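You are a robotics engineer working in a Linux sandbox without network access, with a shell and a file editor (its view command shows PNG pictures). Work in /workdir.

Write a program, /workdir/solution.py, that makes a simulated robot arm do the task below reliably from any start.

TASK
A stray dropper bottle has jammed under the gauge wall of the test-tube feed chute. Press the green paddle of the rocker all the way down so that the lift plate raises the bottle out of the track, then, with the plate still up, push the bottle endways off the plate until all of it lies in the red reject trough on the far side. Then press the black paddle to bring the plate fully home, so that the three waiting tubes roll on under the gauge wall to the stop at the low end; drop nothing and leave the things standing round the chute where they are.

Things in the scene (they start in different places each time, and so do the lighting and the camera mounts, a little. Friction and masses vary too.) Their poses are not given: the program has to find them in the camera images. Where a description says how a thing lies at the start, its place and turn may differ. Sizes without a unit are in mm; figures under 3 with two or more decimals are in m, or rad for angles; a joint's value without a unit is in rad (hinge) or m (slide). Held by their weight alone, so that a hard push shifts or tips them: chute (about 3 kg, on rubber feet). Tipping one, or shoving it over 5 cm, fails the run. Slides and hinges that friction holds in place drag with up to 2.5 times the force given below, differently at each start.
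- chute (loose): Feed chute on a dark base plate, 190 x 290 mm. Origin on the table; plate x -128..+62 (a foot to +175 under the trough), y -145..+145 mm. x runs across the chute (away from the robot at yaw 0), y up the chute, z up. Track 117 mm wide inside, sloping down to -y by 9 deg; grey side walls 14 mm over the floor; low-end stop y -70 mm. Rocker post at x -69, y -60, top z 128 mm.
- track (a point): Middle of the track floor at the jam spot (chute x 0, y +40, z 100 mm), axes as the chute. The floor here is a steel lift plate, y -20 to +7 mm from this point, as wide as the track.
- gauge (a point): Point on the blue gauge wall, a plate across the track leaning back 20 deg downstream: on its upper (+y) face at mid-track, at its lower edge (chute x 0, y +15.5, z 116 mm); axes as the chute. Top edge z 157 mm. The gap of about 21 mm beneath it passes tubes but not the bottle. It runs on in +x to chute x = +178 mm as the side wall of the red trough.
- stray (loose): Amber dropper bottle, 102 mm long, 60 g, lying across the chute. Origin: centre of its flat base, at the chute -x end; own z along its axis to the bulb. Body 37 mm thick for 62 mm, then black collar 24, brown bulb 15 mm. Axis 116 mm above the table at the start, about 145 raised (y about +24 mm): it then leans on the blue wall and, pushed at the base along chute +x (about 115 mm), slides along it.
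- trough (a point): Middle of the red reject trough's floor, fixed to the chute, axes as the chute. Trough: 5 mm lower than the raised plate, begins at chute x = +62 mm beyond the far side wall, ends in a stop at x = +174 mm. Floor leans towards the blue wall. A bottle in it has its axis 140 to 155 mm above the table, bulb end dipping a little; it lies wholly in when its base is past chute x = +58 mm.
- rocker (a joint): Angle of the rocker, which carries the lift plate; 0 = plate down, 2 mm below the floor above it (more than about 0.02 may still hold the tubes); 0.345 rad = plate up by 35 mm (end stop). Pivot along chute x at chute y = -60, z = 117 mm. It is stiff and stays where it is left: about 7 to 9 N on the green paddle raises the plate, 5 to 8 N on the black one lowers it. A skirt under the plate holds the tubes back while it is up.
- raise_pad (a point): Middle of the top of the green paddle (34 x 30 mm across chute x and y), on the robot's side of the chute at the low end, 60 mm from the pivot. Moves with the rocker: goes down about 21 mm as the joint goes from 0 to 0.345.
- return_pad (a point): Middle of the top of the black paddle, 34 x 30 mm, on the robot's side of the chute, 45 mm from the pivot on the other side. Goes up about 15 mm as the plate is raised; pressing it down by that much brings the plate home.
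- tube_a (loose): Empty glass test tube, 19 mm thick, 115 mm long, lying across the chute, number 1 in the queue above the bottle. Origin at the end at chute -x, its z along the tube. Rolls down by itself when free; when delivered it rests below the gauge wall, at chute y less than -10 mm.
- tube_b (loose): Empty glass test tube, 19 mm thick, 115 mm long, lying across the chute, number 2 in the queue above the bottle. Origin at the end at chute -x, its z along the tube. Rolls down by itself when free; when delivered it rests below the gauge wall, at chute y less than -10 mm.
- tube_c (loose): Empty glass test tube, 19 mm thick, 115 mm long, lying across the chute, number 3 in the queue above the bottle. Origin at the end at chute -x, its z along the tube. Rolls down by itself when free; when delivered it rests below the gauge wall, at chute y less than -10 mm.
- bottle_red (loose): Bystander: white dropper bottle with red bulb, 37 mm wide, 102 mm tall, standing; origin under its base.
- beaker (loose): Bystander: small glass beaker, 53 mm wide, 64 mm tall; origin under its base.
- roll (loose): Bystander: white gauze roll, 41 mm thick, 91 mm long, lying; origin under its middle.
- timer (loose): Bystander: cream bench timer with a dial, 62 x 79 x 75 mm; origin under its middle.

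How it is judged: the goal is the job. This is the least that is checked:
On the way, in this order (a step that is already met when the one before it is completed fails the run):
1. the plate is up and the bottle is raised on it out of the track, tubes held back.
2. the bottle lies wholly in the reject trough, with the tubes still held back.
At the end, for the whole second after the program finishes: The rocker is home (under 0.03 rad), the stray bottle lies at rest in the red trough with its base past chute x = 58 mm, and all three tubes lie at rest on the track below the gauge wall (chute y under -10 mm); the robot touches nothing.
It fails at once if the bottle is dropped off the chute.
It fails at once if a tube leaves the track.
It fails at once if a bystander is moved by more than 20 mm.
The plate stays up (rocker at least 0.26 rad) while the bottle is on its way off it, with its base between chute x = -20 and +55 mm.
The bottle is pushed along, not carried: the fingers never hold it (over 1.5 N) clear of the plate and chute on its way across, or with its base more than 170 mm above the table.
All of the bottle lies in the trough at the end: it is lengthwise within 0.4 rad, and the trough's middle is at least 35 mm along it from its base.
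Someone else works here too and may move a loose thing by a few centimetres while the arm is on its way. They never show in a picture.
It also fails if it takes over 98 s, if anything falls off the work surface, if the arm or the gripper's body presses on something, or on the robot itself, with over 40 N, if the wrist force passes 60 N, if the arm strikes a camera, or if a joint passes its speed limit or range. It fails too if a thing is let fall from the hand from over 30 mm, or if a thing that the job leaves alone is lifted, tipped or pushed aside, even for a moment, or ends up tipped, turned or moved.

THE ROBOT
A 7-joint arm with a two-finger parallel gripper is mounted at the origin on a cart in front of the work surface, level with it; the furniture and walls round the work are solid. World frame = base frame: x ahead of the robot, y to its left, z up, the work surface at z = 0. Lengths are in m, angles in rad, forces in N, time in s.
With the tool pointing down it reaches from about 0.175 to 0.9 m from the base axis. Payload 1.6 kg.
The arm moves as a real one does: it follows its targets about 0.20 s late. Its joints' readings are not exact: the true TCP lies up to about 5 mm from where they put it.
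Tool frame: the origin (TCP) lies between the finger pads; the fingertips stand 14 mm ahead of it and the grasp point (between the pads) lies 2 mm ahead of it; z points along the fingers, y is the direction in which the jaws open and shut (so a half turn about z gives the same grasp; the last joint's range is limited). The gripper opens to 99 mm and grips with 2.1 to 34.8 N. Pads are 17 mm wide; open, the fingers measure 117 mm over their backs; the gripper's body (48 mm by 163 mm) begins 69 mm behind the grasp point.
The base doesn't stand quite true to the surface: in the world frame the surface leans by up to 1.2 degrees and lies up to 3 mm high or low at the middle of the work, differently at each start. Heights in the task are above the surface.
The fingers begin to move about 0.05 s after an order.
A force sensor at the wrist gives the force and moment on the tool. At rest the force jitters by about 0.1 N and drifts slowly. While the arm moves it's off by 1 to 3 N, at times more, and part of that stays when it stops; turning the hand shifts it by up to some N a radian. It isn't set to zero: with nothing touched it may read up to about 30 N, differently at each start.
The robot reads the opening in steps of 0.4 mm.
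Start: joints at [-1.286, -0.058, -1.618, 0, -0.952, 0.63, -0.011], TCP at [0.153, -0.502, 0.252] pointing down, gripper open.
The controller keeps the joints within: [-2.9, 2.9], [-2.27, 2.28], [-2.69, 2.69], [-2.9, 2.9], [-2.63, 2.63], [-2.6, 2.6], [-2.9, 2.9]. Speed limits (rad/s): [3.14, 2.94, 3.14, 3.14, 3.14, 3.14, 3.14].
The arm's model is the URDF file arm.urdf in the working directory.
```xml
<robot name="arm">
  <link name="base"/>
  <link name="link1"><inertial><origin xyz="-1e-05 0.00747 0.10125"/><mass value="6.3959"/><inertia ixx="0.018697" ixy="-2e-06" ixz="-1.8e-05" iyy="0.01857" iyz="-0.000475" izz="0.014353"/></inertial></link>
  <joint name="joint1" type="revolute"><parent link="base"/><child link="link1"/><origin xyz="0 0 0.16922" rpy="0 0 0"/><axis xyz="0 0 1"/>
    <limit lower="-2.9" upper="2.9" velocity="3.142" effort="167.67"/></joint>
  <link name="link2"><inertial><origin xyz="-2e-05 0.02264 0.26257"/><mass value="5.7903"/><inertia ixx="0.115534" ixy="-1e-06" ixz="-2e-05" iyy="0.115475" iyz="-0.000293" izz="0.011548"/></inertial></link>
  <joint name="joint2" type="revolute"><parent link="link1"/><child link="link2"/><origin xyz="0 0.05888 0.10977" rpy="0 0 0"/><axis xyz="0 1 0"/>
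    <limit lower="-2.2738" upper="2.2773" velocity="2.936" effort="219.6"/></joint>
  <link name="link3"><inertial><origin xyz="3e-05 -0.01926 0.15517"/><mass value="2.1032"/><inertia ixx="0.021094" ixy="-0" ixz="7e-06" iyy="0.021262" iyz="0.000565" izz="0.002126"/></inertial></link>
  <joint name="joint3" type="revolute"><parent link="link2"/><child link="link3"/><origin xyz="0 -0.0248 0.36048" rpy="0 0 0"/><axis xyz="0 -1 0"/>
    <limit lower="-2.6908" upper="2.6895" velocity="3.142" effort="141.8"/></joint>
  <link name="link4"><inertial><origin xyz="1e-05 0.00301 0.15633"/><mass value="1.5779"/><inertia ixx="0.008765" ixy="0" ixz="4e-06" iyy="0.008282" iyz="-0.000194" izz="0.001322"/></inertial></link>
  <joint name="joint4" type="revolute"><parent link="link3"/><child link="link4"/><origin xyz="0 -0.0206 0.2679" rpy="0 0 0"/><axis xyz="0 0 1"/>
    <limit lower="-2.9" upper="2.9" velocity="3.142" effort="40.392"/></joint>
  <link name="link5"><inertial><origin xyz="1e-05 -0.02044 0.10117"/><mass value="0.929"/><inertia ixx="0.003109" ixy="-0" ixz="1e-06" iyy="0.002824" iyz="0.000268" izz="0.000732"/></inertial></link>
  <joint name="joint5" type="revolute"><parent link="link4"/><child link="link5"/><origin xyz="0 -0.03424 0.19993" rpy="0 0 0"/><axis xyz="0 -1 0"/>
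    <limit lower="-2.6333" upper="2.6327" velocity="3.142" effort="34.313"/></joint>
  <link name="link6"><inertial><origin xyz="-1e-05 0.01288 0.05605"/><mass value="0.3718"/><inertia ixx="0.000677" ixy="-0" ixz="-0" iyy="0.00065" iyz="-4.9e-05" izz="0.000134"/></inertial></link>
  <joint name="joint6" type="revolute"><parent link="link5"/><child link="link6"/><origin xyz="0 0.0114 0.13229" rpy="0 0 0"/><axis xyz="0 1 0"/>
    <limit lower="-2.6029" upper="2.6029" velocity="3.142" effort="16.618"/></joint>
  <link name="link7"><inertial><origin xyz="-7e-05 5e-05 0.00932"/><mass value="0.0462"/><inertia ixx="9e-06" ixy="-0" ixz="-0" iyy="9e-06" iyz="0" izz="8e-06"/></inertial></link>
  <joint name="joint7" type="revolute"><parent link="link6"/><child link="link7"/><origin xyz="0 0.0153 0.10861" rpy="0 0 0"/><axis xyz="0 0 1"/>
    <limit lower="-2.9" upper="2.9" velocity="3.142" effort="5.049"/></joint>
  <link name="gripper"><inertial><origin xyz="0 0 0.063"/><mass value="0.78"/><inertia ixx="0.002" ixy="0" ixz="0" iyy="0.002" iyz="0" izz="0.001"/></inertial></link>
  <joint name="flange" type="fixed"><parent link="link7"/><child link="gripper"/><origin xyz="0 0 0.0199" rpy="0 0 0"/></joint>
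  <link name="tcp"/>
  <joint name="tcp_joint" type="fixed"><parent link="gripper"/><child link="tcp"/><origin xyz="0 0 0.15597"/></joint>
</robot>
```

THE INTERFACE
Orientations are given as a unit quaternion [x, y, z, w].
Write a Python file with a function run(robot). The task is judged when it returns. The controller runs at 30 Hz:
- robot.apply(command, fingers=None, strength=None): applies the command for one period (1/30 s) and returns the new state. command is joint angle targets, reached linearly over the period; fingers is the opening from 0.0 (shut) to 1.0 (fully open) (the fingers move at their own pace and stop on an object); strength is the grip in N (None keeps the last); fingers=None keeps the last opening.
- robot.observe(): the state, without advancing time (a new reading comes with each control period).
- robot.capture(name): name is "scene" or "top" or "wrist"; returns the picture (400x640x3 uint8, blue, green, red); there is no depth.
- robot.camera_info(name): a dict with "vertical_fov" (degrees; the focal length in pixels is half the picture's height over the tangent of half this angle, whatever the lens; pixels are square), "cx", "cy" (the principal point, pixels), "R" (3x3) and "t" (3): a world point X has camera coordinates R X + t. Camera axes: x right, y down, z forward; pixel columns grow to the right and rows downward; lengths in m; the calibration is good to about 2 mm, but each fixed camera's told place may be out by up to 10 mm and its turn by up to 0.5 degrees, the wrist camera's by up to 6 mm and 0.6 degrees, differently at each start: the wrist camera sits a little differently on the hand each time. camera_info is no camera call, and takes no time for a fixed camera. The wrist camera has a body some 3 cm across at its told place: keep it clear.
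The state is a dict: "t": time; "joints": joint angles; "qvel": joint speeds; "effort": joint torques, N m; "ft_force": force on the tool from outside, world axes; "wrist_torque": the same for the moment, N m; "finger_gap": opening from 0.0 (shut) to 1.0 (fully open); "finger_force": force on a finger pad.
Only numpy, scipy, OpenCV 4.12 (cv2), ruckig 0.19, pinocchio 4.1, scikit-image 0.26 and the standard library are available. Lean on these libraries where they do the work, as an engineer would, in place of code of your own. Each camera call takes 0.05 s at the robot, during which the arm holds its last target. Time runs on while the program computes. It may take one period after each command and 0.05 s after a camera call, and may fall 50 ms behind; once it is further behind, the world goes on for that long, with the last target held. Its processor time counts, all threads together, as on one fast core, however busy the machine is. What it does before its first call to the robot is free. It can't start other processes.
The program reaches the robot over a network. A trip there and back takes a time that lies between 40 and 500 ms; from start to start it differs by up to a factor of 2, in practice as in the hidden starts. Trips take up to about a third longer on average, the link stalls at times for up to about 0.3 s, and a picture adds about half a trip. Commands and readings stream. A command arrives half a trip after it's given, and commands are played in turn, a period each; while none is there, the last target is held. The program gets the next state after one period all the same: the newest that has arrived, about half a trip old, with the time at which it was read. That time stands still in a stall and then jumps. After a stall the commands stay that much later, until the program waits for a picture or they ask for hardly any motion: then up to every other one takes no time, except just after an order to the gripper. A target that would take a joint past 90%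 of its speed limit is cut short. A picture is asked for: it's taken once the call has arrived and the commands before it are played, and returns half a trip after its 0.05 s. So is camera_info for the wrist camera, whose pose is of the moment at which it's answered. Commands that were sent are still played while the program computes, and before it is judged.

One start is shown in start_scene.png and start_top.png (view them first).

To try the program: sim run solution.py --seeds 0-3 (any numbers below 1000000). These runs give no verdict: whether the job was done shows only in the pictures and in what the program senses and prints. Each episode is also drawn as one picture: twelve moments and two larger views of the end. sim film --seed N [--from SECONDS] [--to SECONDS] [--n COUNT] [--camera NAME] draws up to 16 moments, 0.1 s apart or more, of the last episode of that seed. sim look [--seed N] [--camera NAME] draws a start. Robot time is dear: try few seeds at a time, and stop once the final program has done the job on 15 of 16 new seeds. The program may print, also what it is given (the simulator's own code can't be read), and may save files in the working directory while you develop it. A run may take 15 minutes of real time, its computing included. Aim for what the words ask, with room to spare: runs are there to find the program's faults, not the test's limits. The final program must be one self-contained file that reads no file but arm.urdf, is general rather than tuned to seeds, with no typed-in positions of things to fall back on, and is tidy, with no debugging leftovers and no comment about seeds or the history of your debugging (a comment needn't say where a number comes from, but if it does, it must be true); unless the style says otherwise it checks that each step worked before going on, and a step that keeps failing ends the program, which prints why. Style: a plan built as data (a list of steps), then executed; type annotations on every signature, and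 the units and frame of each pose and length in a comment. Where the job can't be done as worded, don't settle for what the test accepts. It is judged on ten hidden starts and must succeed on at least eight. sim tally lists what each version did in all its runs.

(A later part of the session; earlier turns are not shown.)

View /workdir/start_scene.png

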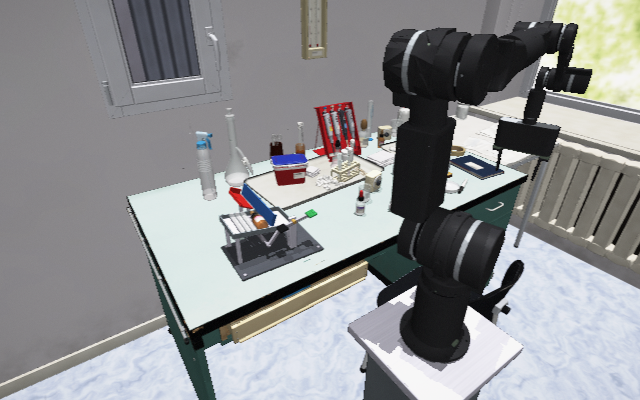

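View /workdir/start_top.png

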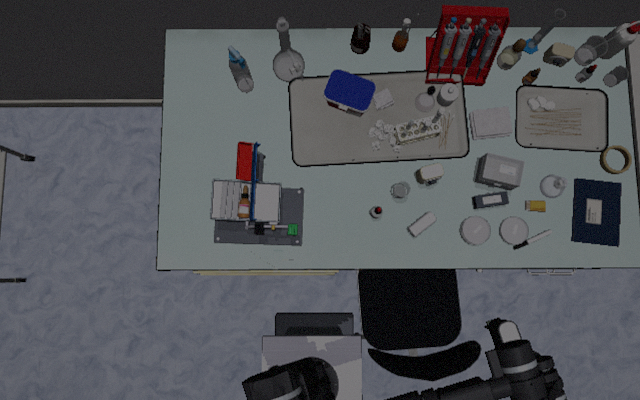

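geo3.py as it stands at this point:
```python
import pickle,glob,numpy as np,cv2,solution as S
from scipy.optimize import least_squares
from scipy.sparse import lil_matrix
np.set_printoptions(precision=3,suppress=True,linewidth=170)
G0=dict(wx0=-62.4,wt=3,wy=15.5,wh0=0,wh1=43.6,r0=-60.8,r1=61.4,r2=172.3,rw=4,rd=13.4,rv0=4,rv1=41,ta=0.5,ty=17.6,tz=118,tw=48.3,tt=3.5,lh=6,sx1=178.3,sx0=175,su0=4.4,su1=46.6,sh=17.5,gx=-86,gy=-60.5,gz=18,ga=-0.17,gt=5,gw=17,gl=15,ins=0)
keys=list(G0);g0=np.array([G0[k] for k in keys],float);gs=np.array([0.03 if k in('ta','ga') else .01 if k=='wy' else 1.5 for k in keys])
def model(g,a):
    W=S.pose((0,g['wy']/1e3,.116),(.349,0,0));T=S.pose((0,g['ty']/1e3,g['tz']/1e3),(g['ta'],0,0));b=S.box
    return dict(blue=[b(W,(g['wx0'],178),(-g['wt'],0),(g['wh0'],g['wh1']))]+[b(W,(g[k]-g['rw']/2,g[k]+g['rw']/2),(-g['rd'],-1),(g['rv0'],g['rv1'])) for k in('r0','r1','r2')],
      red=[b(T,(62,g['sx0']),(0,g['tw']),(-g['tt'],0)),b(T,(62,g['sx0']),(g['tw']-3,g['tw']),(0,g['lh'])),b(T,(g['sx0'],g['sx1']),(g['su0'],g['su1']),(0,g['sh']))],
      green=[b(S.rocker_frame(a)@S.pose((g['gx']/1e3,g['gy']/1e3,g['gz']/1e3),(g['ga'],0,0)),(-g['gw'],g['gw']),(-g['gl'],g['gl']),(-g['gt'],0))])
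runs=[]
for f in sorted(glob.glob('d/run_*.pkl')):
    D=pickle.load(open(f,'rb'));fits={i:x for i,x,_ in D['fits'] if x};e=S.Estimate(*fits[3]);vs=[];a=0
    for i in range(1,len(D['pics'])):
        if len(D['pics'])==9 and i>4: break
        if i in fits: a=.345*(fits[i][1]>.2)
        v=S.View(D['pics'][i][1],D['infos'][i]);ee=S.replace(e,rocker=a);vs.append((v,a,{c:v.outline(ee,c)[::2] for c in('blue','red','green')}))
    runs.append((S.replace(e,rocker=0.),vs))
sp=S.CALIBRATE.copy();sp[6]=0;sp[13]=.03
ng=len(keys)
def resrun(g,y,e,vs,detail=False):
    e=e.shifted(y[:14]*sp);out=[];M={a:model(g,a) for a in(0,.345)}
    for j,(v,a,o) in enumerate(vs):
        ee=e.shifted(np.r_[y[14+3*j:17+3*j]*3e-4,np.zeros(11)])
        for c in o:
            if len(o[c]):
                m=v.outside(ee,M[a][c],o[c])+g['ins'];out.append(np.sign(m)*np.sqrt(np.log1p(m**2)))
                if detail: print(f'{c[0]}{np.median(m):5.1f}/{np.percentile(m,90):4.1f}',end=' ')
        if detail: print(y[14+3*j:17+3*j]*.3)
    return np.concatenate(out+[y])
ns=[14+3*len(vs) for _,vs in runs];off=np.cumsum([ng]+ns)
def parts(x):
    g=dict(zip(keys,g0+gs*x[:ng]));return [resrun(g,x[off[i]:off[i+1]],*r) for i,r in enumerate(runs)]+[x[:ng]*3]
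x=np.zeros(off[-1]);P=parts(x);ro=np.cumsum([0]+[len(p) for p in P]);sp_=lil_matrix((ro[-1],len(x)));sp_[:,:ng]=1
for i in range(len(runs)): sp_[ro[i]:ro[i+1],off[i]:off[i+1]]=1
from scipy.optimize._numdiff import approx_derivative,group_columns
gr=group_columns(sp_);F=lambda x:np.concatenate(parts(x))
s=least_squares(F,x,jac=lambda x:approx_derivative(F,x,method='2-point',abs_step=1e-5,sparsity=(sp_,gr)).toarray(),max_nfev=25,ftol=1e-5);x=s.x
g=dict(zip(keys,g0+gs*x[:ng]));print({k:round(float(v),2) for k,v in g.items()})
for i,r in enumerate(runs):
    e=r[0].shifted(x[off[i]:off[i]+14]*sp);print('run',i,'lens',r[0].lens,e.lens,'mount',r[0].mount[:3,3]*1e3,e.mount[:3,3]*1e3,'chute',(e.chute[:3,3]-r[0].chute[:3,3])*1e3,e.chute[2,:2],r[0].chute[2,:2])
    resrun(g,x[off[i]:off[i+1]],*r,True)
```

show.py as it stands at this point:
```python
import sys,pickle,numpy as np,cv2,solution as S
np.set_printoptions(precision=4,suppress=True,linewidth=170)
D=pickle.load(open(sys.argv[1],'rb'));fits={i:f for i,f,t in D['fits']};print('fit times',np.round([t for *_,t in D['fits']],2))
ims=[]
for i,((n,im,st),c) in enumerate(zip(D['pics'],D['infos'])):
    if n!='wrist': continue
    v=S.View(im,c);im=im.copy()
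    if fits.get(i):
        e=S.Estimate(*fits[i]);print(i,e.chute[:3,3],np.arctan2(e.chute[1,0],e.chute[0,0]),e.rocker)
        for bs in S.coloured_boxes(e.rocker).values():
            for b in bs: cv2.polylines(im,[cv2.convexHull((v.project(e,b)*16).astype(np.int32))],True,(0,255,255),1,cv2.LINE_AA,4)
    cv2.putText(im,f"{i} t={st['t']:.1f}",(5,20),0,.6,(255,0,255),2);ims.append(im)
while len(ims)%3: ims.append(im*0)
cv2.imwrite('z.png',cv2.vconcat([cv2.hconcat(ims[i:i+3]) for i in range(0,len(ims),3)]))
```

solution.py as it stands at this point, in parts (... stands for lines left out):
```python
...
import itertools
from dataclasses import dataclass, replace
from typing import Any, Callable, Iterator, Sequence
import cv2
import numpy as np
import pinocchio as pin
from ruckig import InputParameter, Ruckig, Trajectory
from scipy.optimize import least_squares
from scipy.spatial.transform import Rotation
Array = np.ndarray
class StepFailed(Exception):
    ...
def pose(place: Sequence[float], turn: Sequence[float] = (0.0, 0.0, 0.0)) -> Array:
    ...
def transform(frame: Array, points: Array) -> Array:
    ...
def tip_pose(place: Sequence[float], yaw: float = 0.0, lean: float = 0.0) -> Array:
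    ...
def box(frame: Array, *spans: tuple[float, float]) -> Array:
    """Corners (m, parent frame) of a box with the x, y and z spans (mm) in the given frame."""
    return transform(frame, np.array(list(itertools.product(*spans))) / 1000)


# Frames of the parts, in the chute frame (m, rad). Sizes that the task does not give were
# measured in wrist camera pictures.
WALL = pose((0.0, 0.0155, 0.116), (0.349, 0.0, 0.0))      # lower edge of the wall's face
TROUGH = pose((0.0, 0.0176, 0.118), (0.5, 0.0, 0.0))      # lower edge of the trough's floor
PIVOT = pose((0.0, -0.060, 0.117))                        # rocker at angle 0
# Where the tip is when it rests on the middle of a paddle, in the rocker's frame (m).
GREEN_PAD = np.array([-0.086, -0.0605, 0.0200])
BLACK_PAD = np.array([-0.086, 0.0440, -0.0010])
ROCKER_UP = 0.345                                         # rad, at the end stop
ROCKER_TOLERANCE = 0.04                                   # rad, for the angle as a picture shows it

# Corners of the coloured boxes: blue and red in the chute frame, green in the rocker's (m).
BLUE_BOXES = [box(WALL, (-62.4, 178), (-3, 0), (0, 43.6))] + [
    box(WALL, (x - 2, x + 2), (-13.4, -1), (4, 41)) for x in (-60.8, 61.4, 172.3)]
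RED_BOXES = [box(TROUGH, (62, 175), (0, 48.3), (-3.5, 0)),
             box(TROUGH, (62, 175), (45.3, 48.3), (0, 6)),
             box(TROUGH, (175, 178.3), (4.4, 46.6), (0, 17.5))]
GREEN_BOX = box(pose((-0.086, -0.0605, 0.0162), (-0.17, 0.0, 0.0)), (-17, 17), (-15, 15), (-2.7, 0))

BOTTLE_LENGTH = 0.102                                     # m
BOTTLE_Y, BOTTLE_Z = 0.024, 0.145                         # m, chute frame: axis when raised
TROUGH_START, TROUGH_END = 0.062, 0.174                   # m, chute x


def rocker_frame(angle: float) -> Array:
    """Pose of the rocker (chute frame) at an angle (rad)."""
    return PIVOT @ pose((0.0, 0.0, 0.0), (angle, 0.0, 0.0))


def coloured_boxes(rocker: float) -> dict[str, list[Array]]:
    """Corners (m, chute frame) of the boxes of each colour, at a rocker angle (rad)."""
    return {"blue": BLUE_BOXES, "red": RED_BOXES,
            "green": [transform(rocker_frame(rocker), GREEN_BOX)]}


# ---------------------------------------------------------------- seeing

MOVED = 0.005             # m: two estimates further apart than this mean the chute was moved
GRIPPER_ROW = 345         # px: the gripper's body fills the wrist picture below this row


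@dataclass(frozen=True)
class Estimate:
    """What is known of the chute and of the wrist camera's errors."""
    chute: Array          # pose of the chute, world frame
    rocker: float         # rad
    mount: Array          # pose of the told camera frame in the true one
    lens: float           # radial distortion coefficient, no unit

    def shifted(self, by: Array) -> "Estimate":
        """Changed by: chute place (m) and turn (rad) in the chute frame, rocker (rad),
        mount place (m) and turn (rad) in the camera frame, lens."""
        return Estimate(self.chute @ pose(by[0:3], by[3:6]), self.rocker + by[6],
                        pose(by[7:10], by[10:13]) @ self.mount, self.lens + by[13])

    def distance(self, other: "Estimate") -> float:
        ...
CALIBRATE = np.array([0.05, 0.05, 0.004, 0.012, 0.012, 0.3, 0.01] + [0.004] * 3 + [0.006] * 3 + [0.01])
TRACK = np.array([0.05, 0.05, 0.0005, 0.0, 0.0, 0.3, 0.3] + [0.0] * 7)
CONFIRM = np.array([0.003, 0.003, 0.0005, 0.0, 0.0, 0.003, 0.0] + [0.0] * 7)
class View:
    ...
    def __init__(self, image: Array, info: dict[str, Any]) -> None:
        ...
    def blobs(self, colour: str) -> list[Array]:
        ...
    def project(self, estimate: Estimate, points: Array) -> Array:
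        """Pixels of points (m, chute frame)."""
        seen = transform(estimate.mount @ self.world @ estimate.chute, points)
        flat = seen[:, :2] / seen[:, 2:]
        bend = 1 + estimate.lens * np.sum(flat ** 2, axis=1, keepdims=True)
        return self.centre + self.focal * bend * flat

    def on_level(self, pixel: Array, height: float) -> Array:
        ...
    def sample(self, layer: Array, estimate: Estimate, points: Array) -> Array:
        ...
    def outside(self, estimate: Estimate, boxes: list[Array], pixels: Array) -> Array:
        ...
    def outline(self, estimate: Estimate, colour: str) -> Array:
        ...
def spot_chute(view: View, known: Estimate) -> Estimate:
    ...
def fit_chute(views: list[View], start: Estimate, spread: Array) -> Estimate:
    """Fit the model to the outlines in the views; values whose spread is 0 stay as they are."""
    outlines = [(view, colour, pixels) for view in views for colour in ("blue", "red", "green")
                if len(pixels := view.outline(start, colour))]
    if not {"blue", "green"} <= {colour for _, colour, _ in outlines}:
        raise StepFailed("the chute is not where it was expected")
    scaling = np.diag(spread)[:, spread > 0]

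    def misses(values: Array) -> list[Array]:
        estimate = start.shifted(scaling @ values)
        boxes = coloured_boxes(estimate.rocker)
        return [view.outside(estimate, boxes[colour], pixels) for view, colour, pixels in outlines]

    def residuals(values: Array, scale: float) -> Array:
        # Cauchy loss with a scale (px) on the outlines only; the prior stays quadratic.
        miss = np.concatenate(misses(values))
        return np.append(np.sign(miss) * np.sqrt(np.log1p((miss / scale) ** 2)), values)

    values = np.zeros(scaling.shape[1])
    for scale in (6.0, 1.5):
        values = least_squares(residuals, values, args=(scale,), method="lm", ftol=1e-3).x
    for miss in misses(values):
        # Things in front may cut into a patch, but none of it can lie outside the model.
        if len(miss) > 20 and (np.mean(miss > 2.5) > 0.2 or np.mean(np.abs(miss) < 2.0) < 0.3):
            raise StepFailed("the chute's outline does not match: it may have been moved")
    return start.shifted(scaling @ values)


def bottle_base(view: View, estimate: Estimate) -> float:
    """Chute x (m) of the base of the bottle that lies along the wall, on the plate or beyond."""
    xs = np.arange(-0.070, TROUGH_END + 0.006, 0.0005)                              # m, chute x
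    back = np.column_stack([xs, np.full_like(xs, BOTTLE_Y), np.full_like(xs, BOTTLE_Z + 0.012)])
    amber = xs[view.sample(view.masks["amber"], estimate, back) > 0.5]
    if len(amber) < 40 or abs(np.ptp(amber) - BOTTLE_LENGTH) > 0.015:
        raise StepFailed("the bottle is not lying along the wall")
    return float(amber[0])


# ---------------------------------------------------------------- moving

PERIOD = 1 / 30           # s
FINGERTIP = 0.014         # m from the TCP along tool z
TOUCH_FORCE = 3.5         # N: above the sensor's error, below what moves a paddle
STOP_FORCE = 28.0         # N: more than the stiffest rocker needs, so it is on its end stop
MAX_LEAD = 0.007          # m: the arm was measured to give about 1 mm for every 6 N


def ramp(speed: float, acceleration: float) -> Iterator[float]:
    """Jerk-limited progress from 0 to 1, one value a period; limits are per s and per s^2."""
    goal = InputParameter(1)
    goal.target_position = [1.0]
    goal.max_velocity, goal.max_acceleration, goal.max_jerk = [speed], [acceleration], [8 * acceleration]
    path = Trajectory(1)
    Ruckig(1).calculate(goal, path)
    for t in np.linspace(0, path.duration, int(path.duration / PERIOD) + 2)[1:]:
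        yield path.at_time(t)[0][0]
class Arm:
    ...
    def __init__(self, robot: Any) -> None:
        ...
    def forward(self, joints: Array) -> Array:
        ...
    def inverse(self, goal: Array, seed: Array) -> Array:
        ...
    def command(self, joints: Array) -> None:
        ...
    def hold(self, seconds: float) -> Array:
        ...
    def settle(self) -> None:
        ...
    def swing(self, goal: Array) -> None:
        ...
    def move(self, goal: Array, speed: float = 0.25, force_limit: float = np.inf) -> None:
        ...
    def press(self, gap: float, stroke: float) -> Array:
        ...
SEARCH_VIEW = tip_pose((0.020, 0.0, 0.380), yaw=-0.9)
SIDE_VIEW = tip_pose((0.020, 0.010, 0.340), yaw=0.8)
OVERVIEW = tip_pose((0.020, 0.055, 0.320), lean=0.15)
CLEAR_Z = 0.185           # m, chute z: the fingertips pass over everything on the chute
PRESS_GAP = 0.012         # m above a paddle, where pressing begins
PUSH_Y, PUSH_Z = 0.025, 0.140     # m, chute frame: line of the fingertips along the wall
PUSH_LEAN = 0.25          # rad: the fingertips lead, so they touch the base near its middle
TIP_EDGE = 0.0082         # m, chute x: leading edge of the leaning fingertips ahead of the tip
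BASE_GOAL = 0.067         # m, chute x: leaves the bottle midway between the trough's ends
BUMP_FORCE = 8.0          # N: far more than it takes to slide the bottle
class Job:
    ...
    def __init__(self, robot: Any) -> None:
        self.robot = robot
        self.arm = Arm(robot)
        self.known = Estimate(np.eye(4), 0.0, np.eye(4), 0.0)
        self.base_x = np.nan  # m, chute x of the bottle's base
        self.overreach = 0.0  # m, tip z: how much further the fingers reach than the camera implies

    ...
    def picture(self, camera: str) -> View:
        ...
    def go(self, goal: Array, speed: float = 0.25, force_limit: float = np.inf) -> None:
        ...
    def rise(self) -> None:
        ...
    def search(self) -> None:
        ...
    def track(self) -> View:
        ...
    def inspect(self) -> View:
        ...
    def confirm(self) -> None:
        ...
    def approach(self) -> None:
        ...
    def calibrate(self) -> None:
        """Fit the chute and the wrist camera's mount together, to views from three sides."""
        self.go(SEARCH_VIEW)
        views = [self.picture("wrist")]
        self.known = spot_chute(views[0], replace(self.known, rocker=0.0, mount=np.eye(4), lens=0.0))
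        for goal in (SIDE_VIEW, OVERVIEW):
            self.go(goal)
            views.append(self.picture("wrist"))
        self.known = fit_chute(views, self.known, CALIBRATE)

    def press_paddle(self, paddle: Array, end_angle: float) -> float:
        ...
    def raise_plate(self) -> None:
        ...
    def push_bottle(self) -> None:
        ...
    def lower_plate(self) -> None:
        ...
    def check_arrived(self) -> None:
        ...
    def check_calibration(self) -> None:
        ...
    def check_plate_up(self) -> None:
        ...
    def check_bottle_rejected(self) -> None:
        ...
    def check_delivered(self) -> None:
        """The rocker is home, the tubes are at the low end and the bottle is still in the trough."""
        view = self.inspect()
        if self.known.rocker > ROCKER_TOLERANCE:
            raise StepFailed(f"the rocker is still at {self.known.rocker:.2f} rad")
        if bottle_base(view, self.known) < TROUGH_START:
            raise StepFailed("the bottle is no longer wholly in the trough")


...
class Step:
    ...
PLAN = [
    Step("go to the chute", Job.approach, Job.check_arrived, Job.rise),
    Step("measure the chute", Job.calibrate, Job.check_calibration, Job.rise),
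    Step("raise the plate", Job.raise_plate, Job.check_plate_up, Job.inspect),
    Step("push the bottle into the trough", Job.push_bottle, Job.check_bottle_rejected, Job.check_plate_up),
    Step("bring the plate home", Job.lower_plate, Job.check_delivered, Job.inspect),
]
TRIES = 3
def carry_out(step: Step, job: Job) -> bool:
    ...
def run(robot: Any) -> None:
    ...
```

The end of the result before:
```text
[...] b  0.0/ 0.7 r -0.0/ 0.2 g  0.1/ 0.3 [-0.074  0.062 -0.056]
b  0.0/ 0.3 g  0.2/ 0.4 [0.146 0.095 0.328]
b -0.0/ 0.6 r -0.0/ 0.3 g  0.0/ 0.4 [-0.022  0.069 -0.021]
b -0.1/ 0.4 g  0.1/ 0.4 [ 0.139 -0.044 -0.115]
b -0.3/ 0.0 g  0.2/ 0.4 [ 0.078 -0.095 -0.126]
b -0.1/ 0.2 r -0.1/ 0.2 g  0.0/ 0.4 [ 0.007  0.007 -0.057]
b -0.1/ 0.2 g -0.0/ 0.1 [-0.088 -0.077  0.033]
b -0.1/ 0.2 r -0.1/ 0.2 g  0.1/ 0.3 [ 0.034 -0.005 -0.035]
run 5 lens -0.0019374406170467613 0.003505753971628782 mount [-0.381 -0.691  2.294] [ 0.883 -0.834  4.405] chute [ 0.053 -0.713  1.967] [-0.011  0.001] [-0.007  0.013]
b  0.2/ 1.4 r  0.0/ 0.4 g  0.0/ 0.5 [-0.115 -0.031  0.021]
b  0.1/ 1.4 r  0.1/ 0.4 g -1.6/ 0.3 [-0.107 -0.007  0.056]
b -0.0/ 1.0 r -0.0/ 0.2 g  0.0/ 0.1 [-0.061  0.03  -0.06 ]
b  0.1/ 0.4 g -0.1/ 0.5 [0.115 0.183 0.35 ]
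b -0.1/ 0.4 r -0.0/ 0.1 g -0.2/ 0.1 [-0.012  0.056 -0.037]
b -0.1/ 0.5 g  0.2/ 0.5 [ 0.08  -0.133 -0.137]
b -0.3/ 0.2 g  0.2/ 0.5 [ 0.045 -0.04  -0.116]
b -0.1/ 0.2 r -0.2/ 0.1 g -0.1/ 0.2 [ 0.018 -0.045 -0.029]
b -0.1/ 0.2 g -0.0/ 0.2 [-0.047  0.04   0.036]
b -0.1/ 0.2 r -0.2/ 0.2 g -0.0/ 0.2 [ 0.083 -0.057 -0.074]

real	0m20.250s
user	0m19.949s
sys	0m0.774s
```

```bash
cd /workdir; sed -i "s/b(W,(g\['wx0'\],178),(-g\['wt'\],0),(g\['wh0'\],g\['wh1'\]))/b(W,(g['wx0'],62),(-g['wt'],0),(g['wh0'],g['wh1'])),b(W,(62,178),(-g['wt'],g['dy']),(g['wb0'],g['wb1']))/; s/ins=0)/ins=0,dy=0,wb0=-1,wb1=44)/; s/if k=='wy'/if k in('wy','ins')/" geo3.py; OMP_NUM_THREADS=1 python3 geo3.py
```

```text
{'wx0': -61.97, 'wt': 3.48, 'wy': 15.5, 'wh0': 2.21, 'wh1': 43.9, 'r0': -60.91, 'r1': 60.46, 'r2': 171.98, 'rw': 3.49, 'rd': 14.16, 'rv0': 3.36, 'rv1': 41.01, 'ta': 0.5, 'ty': 17.55, 'tz': 117.51, 'tw': 47.74, 'tt': 3.03, 'lh': 6.01, 'sx1': 177.5, 'sx0': 174.41, 'su0': 4.81, 'su1': 46.57, 'sh': 17.78, 'gx': -86.5, 'gy': -60.7, 'gz': 15.56, 'ga': -0.16, 'gt': 4.5, 'gw': 16.41, 'gl': 14.51, 'ins': 0.0, 'dy': -0.66, 'wb0': -0.93, 'wb1': 43.7}
run 0 lens 0.004810364819786931 0.007197462631458882 mount [-3.688  3.928  0.175] [-3.684  4.093  0.526] chute [-0.282  0.406  0.76 ] [-0.01   0.002] [-0.003  0.005]
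b -0.2/ 0.6 r  0.0/ 0.2 g  0.1/ 0.5 [-0.033 -0.007 -0.032]
b -0.0/ 0.3 r  0.1/ 0.3 g -0.3/ 0.1 [-0.017 -0.027  0.017]
b -0.1/ 0.3 r  0.0/ 0.2 g  0.0/ 0.3 [-0.002 -0.057  0.001]
b  0.0/ 0.2 g -0.0/ 0.3 [ 0.011 -0.015  0.052]
b -0.1/ 0.5 r  0.0/ 0.2 g -0.2/ 0.2 [ 0.041  0.104 -0.033]
run 1 lens 0.005217595889693428 0.004131215976224392 mount [ 1.597  3.063 -4.984] [ 2.813  2.95  -3.525] chute [ 0.401 -1.302  1.461] [-0.012  0.004] [-0.009  0.02 ]
b  0.1/ 1.3 r  0.1/ 0.3 g -0.0/ 0.4 [-0.078  0.009  0.025]
b  0.1/ 0.8 r  0.1/ 0.3 g -0.1/ 0.1 [-0.098  0.023 -0.043]
b  0.0/ 0.6 r  0.0/ 0.3 g -0.1/ 0.1 [-0.084  0.006 -0.044]
b  0.0/ 0.4 g  0.2/ 0.5 [0.189 0.172 0.369]
b -0.1/ 0.7 r  0.0/ 0.3 g -0.3/ 0.2 [-0.106 -0.019 -0.085]
b -0.1/ 0.3 r -0.6/ 0.1 g  0.2/ 0.5 [ 0.17  -0.016  0.006]
b -0.1/ 0.2 g  0.2/ 0.7 [ 0.045 -0.066 -0.063]
b -0.1/ 0.2 r -0.1/ 0.2 g -0.3/ 0.2 [-0.009 -0.044 -0.088]
b  0.0/ 0.2 g  0.2/ 1.3 [-0.041  0.003  0.042]
b -0.1/ 0.2 r -0.2/ 0.2 g -0.2/-0.0 [ 0.011 -0.071 -0.111]
run 2 lens 0.001071873271182613 0.0025064692189086133 mount [ 0.119  2.371 -2.758] [ 1.029  2.228 -2.253] chute [ 1.44  -1.747  0.227] [0.022 0.005] [0.018 0.024]
b  0.1/ 1.2 r  0.0/ 0.3 g -0.1/ 0.3 [-0.085  0.06  -0.025]
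b  0.1/ 0.9 r -0.0/ 0.6 g -0.1/ 0.1 [-0.114 -0.005 -0.103]
b  0.1/ 1.2 r -0.1/ 0.5 g -0.1/ 0.0 [ 0.003 -0.101 -0.134]
b  0.2/ 0.6 g  0.2/ 0.6 [0.195 0.043 0.263]
run 3 lens -0.0029169999766500195 0.0023608565564923883 mount [-0.089  6.788 -0.517] [0.967 5.963 1.704] chute [ 0.926 -2.852  1.276] [0.001 0.018] [-0.005  0.043]
b  0.0/ 0.9 r -0.1/ 0.1 g -0.0/ 0.6 [-0.045  0.045  0.004]
b  0.1/ 0.6 r -0.0/ 0.2 g -0.2/-0.1 [-0.081  0.004 -0.026]
b -0.0/ 0.5 r -0.1/ 0.3 g -0.2/ 0.1 [-0.062  0.024 -0.113]
b  0.0/ 0.4 g -0.3/ 0.1 [ 0.124  0.225 -0.06 ]
b -0.1/ 0.5 r -0.1/ 0.2 g -0.2/ 0.2 [-0.078  0.081 -0.053]
b -0.1/ 0.2 r -0.4/ 0.0 g  0.1/ 0.4 [ 0.181 -0.168  0.097]
b -0.1/ 0.3 g  0.2/ 0.6 [ 0.009 -0.196  0.134]
b -0.2/ 0.1 r -0.2/ 0.0 g -0.2/ 0.3 [-0.043  0.022 -0.035]
b  0.4/ 0.7 g -0.3/ 0.0 [-0.029 -0.017  0.167]
b -0.3/ 0.1 r -0.1/ 0.1 g -0.1/ 0.2 [ 0.01  -0.033 -0.108]
run 4 lens 0.00029269352544294676 0.0027694623397968316 mount [-0.516 -1.296 -2.197] [ 2.365 -2.834  0.959] chute [ 0.775 -2.094  2.604] [0.002 0.017] [0.    0.036]
b  0.1/ 1.1 r  0.0/ 0.4 g  0.1/ 0.4 [-0.129 -0.032  0.036]
b -0.1/ 0.6 r  0.0/ 0.2 g -0.5/ 0.3 [-0.103 -0.011 -0.007]
b -0.1/ 0.3 r -0.0/ 0.2 g  0.0/ 0.2 [-0.082  0.033 -0.083]
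b  0.0/ 0.4 g  0.3/ 0.5 [0.178 0.149 0.354]
b -0.1/ 0.2 r  0.0/ 0.3 g -0.1/ 0.3 [-0.041  0.044 -0.031]
b -0.1/ 0.5 g  0.2/ 0.4 [ 0.141 -0.047 -0.113]
b -0.2/ 0.2 g  0.3/ 0.5 [ 0.082 -0.118 -0.1  ]
b -0.2/ 0.2 r -0.1/ 0.2 g -0.1/ 0.3 [ 0.005  0.018 -0.064]
b  0.1/ 0.3 g -0.0/ 0.2 [-0.088 -0.048  0.07 ]
b -0.1/ 0.2 r -0.1/ 0.2 g  0.0/ 0.2 [ 0.036  0.008 -0.046]
run 5 lens -0.0019374406170467613 0.0029799975169598203 mount [-0.381 -0.691  2.294] [ 0.958 -0.763  4.508] chute [ 0.474 -0.851  2.04 ] [-0.01  -0.001] [-0.007  0.013]
b  0.1/ 1.4 r -0.0/ 0.4 g -0.1/ 0.4 [-0.123  0.001  0.007]
b  0.1/ 0.8 r  0.1/ 0.4 g -1.7/ 0.2 [-0.136  0.001  0.026]
b -0.1/ 0.5 r -0.0/ 0.2 g -0.1/ 0.0 [-0.074  0.006 -0.063]
b  0.2/ 0.4 g -0.0/ 0.5 [0.146 0.222 0.362]
b -0.2/ 0.3 r -0.0/ 0.1 g -0.3/-0.0 [-0.028  0.007 -0.053]
b  0.0/ 0.6 g  0.2/ 0.5 [ 0.09  -0.132 -0.119]
b -0.1/ 0.3 g  0.3/ 0.6 [ 0.055 -0.062 -0.071]
b -0.2/ 0.2 r -0.2/ 0.1 g -0.3/ 0.1 [ 0.019 -0.045 -0.05 ]
b  0.0/ 0.3 g -0.0/ 0.2 [-0.027  0.057  0.06 ]
b -0.2/ 0.2 r -0.2/ 0.1 g -0.1/ 0.1 [ 0.075 -0.059 -0.089]
```

```bash
cd /workdir; python3 - <<'E'
s=open('solution.py').read()
def rep(a,b):
    global s
    assert a in s,a
    s=s.replace(a,b)
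a=s.index('BLUE_BOXES =');b=s.index('BOTTLE_LENGTH =')
s=s[:a]+'''BLUE_BOXES = [box(WALL, (-62, 62), (-3.5, 0), (2.2, 43.9)),
              box(WALL, (62, 178), (-3.5, -0.7), (-0.9, 43.7)),
              *(box(WALL, (x - 1.8, x + 1.8), (-14.2, -1), (3.4, 41)) for x in (-60.8, 60.5, 172))]
RED_BOXES = [box(TROUGH, (62, 174.4), (0, 47.7), (-3, 0)),
             box(TROUGH, (62, 174.4), (44.7, 47.7), (0, 6)),
             box(TROUGH, (174.4, 177.5), (4.8, 46.6), (0, 17.8))]
GREEN_BOX = box(pose((-0.0865, -0.0607, 0.0156), (-0.16, 0.0, 0.0)), (-16.4, 16.4), (-14.5, 14.5), (-4.5, 0))

'''+s[b:]
rep("(0.0, 0.0176, 0.118)","(0.0, 0.0175, 0.1175)")
rep("    lens: float           # radial distortion coefficient, no unit\n","")
rep(" in the camera frame, lens.",' in the camera frame.');rep(", self.lens + by[13])",")");rep(" + [0.01])",")");rep("[0.0] * 7","[0.0] * 6")
rep('''        flat = seen[:, :2] / seen[:, 2:]
        bend = 1 + estimate.lens * np.sum(flat ** 2, axis=1, keepdims=True)
        return self.centre + self.focal * bend * flat
''','''        return self.centre + self.focal * seen[:, :2] / seen[:, 2:]
''')
rep("np.eye(4), 0.0, np.eye(4), 0.0)","np.eye(4), 0.0, np.eye(4))");rep(", lens=0.0","")
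rep("np.append(np.sign(miss) * np.sqrt","np.append(0.5 * np.sign(miss) * np.sqrt")
rep("for scale in (6.0, 1.5)","for scale in (6.0, 1.0)")
a=s.index('    for miss in misses(values):');b=s.index('    return start.shifted(scaling @ values)')
s=s[:a]+'''    # Things in front may cut into a patch, but no part of a patch can lie outside the model.
    final = misses(values)
    spills = any(len(miss) > 20 and np.mean(miss > 3.0) > 0.25 for miss in final)
    if spills or np.mean(np.abs(np.concatenate(final)) < 2.0) < 0.45:
        raise StepFailed("the chute's outline does not match: it may have been moved")
'''+s[b:]
rep("yaw=-0.9","yaw=-1.0");rep("yaw=0.8","yaw=0.65")
open('solution.py','w').write(s)
E
sed -i 's/,e.lens)/)/' rec.py; sed -i 's/S.Estimate(\*fits\[i\])/S.Estimate(*fits[i][:3])/' show.py
cat > replay.py <<'E'
import pickle,glob,numpy as np,cv2,solution as S,sys
np.set_printoptions(precision=1,suppress=True,linewidth=200)
class R:
    def observe(s): return dict(joints=np.zeros(7))
A=S.Arm(R())
def stats(v,e):
    o=[]
    for c,b in S.coloured_boxes(e.rocker).items():
        p=v.outline(e,c)
        if len(p): o.append(v.outside(e,b,p))
    return max(np.mean(m>3) for m in o if len(m)>20),np.mean(np.abs(np.concatenate(o))<2)
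OV=[]
for f in sorted(glob.glob('d/run_*.pkl')):
    D=pickle.load(open(f,'rb'));V=[S.View(p[1],c) for p,c in zip(D['pics'],D['infos'])]
    e=S.spot_chute(V[1],S.Estimate(np.eye(4),0.,np.eye(4)));e=S.fit_chute(V[1:4],e,S.CALIBRATE);e0=e
    print(f,'mount',e.mount[:3,3]*1e3,S.pin.log3(e.mount[:3,:3])*1e3,'tilt',e.chute[2,:2]*1e3,'z %.1f'%(e.chute[2,3]*1e3));out=[];st=[];OV.append((f,V[3],e))
    for v,p in list(zip(V,D['pics']))[4:]:
        far=A.forward(p[2]['joints'])[2,3]>.28
        try: n=S.fit_chute([v],e,S.TRACK if far else S.CONFIRM)
        except S.StepFailed as x: print('FAIL',x);continue
        out.append('%.1f'%(n.distance(e)*1e3)+(' r=%.3f'%n.rocker if far else ''));e=n;st.append(stats(v,e))
        if far: OV.append((f,v,e))
    print('   ',out,'spill %.2f inl %.2f'%(max(s[0] for s in st),min(s[1] for s in st)))
    F=np.array([s['ft_force'][2] for _,s in D['log']]);P=np.array([(np.linalg.inv(e0.chute)@A.forward(s['joints']))[:3,3] for _,s in D['log']])*1e3
    for nm,k in(('green',(P[:,1]<-110)&(P[:,2]<150)),('black',(abs(P[:,1]+17)<8)&(P[:,0]<-80)&(P[:,2]<145))):
        if k.any():
            f0=F[k][0];i=np.argmax(F[k]-f0>3.5);j=np.argmax(F[k]-f0>28);print('    ',nm,'touch %.1f stop %.1f slide %.1f'%(P[k][i,2],P[k][j,2],np.percentile(F[k][i:j]-f0,30)),end='')
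    print()
pickle.dump(OV,open('d/ov.pkl','wb'))
E
python3 replay.py
cat > tubes.py <<'E'
import pickle,numpy as np,cv2,solution as S
rows=[]
for f,v,e in pickle.load(open('d/ov.pkl','rb')):
    if e.rocker>.2: continue
    ys=np.arange(.13,-.075,-.0005);xs=np.arange(.055,-.055,-.001);Y,X=np.meshgrid(ys,xs);P=np.c_[X.ravel(),Y.ravel(),(.1095+(Y.ravel()-.04)*.158)]
    px=v.project(e,P).astype(np.float32).reshape(*X.shape,2);im=cv2.remap(v.image,px,None,cv2.INTER_LINEAR);pr=np.median(im.mean(2)[:70],0)
    pl=np.full((128,len(ys),3),255,np.uint8);cv2.polylines(pl,[np.c_[np.arange(len(ys)),128-pr/2].astype(np.int32)],False,(0,0,0))
    for y in(-.0605,-.0415,-.0225): cv2.line(pl,(int((.13-y)*2000),0),(int((.13-y)*2000),128),(0,0,255))
    rows.append(cv2.vconcat([im,pl]))
while len(rows)%4: rows.append(rows[0]*0)
cv2.imwrite('z.png',cv2.vconcat([cv2.hconcat(rows[i:i+4]) for i in range(0,len(rows),4)]))
E
python3 tubes.py
```

View /workdir/z.png

```text
d/run_54353122.pkl mount [-4.2  4.2  0.6] [-3.7 -2.2  2.2] tilt [-6.9  1.2] z -0.6
    ['1.0', '1.1 r=0.356'] spill 0.00 inl 0.91
     green touch 135.8 stop 113.4 slide 11.1
d/run_55754517.pkl mount [ 1.5  3.5 -4.8] [-3.9 -2.2  0.8] tilt [-9.8  7.7] z 2.4
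    ['1.3', '1.2 r=0.350', '1.1', '0.4', '1.3 r=0.349', '1.1', '1.2 r=0.006'] spill 0.02 inl 0.80
     green touch 138.1 stop 115.1 slide 10.9     black touch 133.2 stop 117.9 slide 11.9
d/run_55839652.pkl mount [ 0.7  3.2 -2. ] [-0.9 -5.3  1. ] tilt [15.8  9. ] z -1.6
    ['1.8', '1.9 r=0.001', '1.9', '1.9 r=0.001', '1.9'] spill 0.00 inl 1.00

d/run_56769242.pkl mount [0.4 6.5 0. ] [-1.9  2.6  5.2] tilt [ 1.5 17.5] z -0.8
    ['1.3', '1.6 r=0.346', '1.3', '0.3', '1.4 r=0.347', '1.2', '1.0 r=0.001'] spill 0.00 inl 0.81
     green touch 138.8 stop 116.0 slide 9.6     black touch 134.1 stop 118.6 slide 8.5
d/run_56923215.pkl mount [ 0.5 -1.2 -1.2] [0.7 1.6 3.6] tilt [ 0.6 18.2] z 1.1
    ['2.1', '2.3 r=0.355', '1.9', '0.3', '2.2 r=0.354', '1.8', '1.8 r=0.006'] spill 0.00 inl 0.80
     green touch 139.4 stop 116.1 slide 10.3     black touch 134.5 stop 119.4 slide 10.8
d/run_58118486.pkl mount [-0.5  0.1  2.8] [-3.4 -0.6 -2. ] tilt [-9.3  3.2] z 0.1
    ['1.2', '1.2 r=0.350', '1.4', '0.3', '1.3 r=0.350', '0.9', '1.0 r=0.006'] spill 0.00 inl 0.80
     green touch 138.5 stop 115.6 slide 13.8     black touch 133.6 stop 118.2 slide 15.0
```

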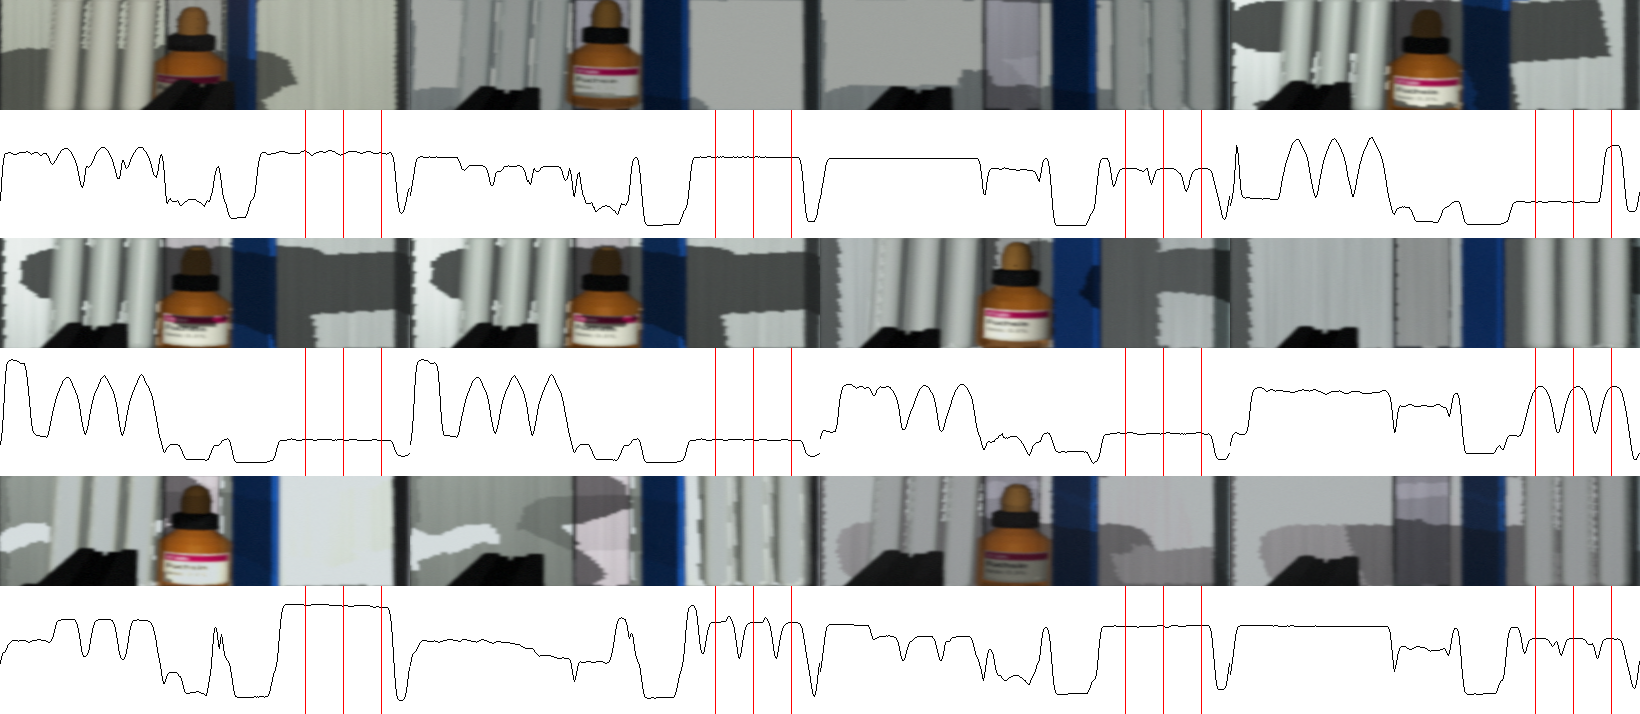

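```bash
cd /workdir; python3 - <<'E'
s=open('solution.py').read()
def rep(a,b):
    global s
    assert a in s,a
    s=s.replace(a,b)
rep("0.0440, -0.0010","0.0440, 0.0015");rep("MOVED = 0.005","MOVED = 0.006")
rep('''# m, chute x


def rocker_frame''','''# m, chute x
TUBE_WIDTH = 0.019                                        # m
TUBE_PLACES = (-0.0605, -0.0415, -0.0225)                 # m, chute y: axes of the delivered tubes
# Plane of the tubes' axes, half a tube above the sloping track floor (m, rad; chute frame).
TUBE_PLANE = pose((0.0, 0.040, 0.100), (0.157, 0.0, 0.0)) @ pose((0.0, 0.0, TUBE_WIDTH / 2))


def rocker_frame''')
a=s.index('TUBE_PLACES');b=s.index('def rocker_frame')
s=s[:a]+'''# Axis of the first delivered tube, with y up the sloping track (m, rad; chute frame).
LOWEST_TUBE = pose((0.0, -0.0605, 0.0936), (0.157, 0.0, 0.0))


'''+s[b:]
rep('''    return float(amber[0])
''','''    return float(amber[0])


def tubes_delivered(view: View, estimate: Estimate) -> int:
    """Number of tubes in the row at the low end; each shows as a bright band with dark sides."""
    grey = view.image.mean(axis=2)
    xs = np.linspace(-0.040, 0.045, 30)                                             # m, chute x

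    def brightness(y: float) -> float:
        """Along the line at y (m) up the track from the first tube's axis."""
        line = np.column_stack([xs, np.full_like(xs, y), np.zeros_like(xs)])
        return np.median(view.sample(grey, estimate, transform(LOWEST_TUBE, line)))

    for count in range(3):
        axis = count * TUBE_WIDTH                                                   # m up the track
        sides = [min(brightness(axis + side * TUBE_WIDTH / 2 + slack) for slack in np.linspace(-0.003, 0.003, 13))
                 for side in (-1, 1)]
        if max(sides) > 0.96 * brightness(axis):
            return count
    return 3
''')
rep('''        if bottle_base(view, self.known) < TROUGH_START:
            raise StepFailed("the bottle is no''','''        if (count := tubes_delivered(view, self.known)) < 3:
            raise StepFailed(f"only {count} of the 3 tubes can be seen at the low end")
        if bottle_base(view, self.known) < TROUGH_START:
            raise StepFailed("the bottle is no''')
open('solution.py','w').write(s)
E
python3 - <<'E'
import pickle,solution as S
print([(round(float(e.rocker),1),S.tubes_delivered(v,e)) for f,v,e in pickle.load(open('d/ov.pkl','rb'))])
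E
mkdir -p d/old; mv d/run_* d/old; cat solution.py rec.py > dev.py; sim run dev.py --seeds 3;  sim run dev.py --seeds 7-10
```

```text
[(-0.0, 0), (0.4, 0), (-0.0, 0), (0.4, 0), (0.3, 0), (0.0, 3), (-0.0, 1), (0.0, 0), (0.0, 0), (-0.0, 3), (0.3, 0), (0.3, 0), (0.0, 3), (-0.0, 0), (0.4, 0), (0.4, 0), (0.0, 3), (-0.0, 0), (0.4, 0), (0.3, 0), (0.0, 3)]
seed 3: ran (65.66 s, 0.23 s of it while the program computed)
  peaks (forces smoothed over 0.04 s; joint_speed as a share of its limit): {'wrist_N': 34.45, 'joint_speed': 0.46}
  printed:
    stop height -2.1
    base -56.5 rocker 0.347
    base 66.0 rocker 0.347
    stop height -2.9
    base 66.0 rocker 0.001
    Done: the bottle is in the trough, the plate is home and the tubes are delivered.
    d/run_55839652.pkl
seed 3 drawn, picture: /workdir/pics/film_10_3.png
1 run
seed 7: ran (54.81 s, 0.2 s of it while the program computed)
  peaks (forces smoothed over 0.04 s; joint_speed as a share of its limit): {'wrist_N': 32.65, 'joint_speed': 0.47}
  printed:
    stop height -1.3
    base -55.0 rocker 0.345
    base 65.5 rocker 0.344
    stop height -1.7
    base 65.5 rocker -0.008
    Done: the bottle is in the trough, the plate is home and the tubes are delivered.
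    d/run_55891545.pkl
seed 8: ran (58.07 s, 0.2 s of it while the program computed)
  peaks (forces smoothed over 0.04 s; joint_speed as a share of its limit): {'wrist_N': 33.46, 'joint_speed': 0.46}
  printed:
    stop height -1.0
    base -49.0 rocker 0.345
    base 66.5 rocker 0.348
    stop height -1.6
    base 66.5 rocker 0.004
    Done: the bottle is in the trough, the plate is home and the tubes are delivered.
    d/run_57394003.pkl
seed 9: ran (62.13 s, 0.2 s of it while the program computed)
  peaks (forces smoothed over 0.04 s; joint_speed as a share of its limit): {'wrist_N': 33.93, 'joint_speed': 0.47}
  printed:
    stop height -1.8
    base -49.0 rocker 0.354
    base 67.0 rocker 0.359
    stop height -2.9
    base 66.5 rocker 0.028
    Done: the bottle is in the trough, the plate is home and the tubes are delivered.
    d/run_57607100.pkl
seed 10: ran (54.97 s, 0.22 s of it while the program computed)
  peaks (forces smoothed over 0.04 s; joint_speed as a share of its limit): {'wrist_N': 32.27, 'joint_speed': 0.46}
  printed:
    stop height 0.9
    base -53.5 rocker 0.357
    base 64.5 rocker 0.362
    stop height -0.2
    base 64.0 rocker 0.024
    Done: the bottle is in the trough, the plate is home and the tubes are delivered.
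    d/run_56362966.pkl
seed 7 drawn, picture: /workdir/pics/film_14_7.png
seed 8 drawn, picture: /workdir/pics/film_14_8.png
seed 9 drawn, picture: /workdir/pics/film_14_9.png
seed 10 drawn, picture: /workdir/pics/film_14_10.png
4 run
```

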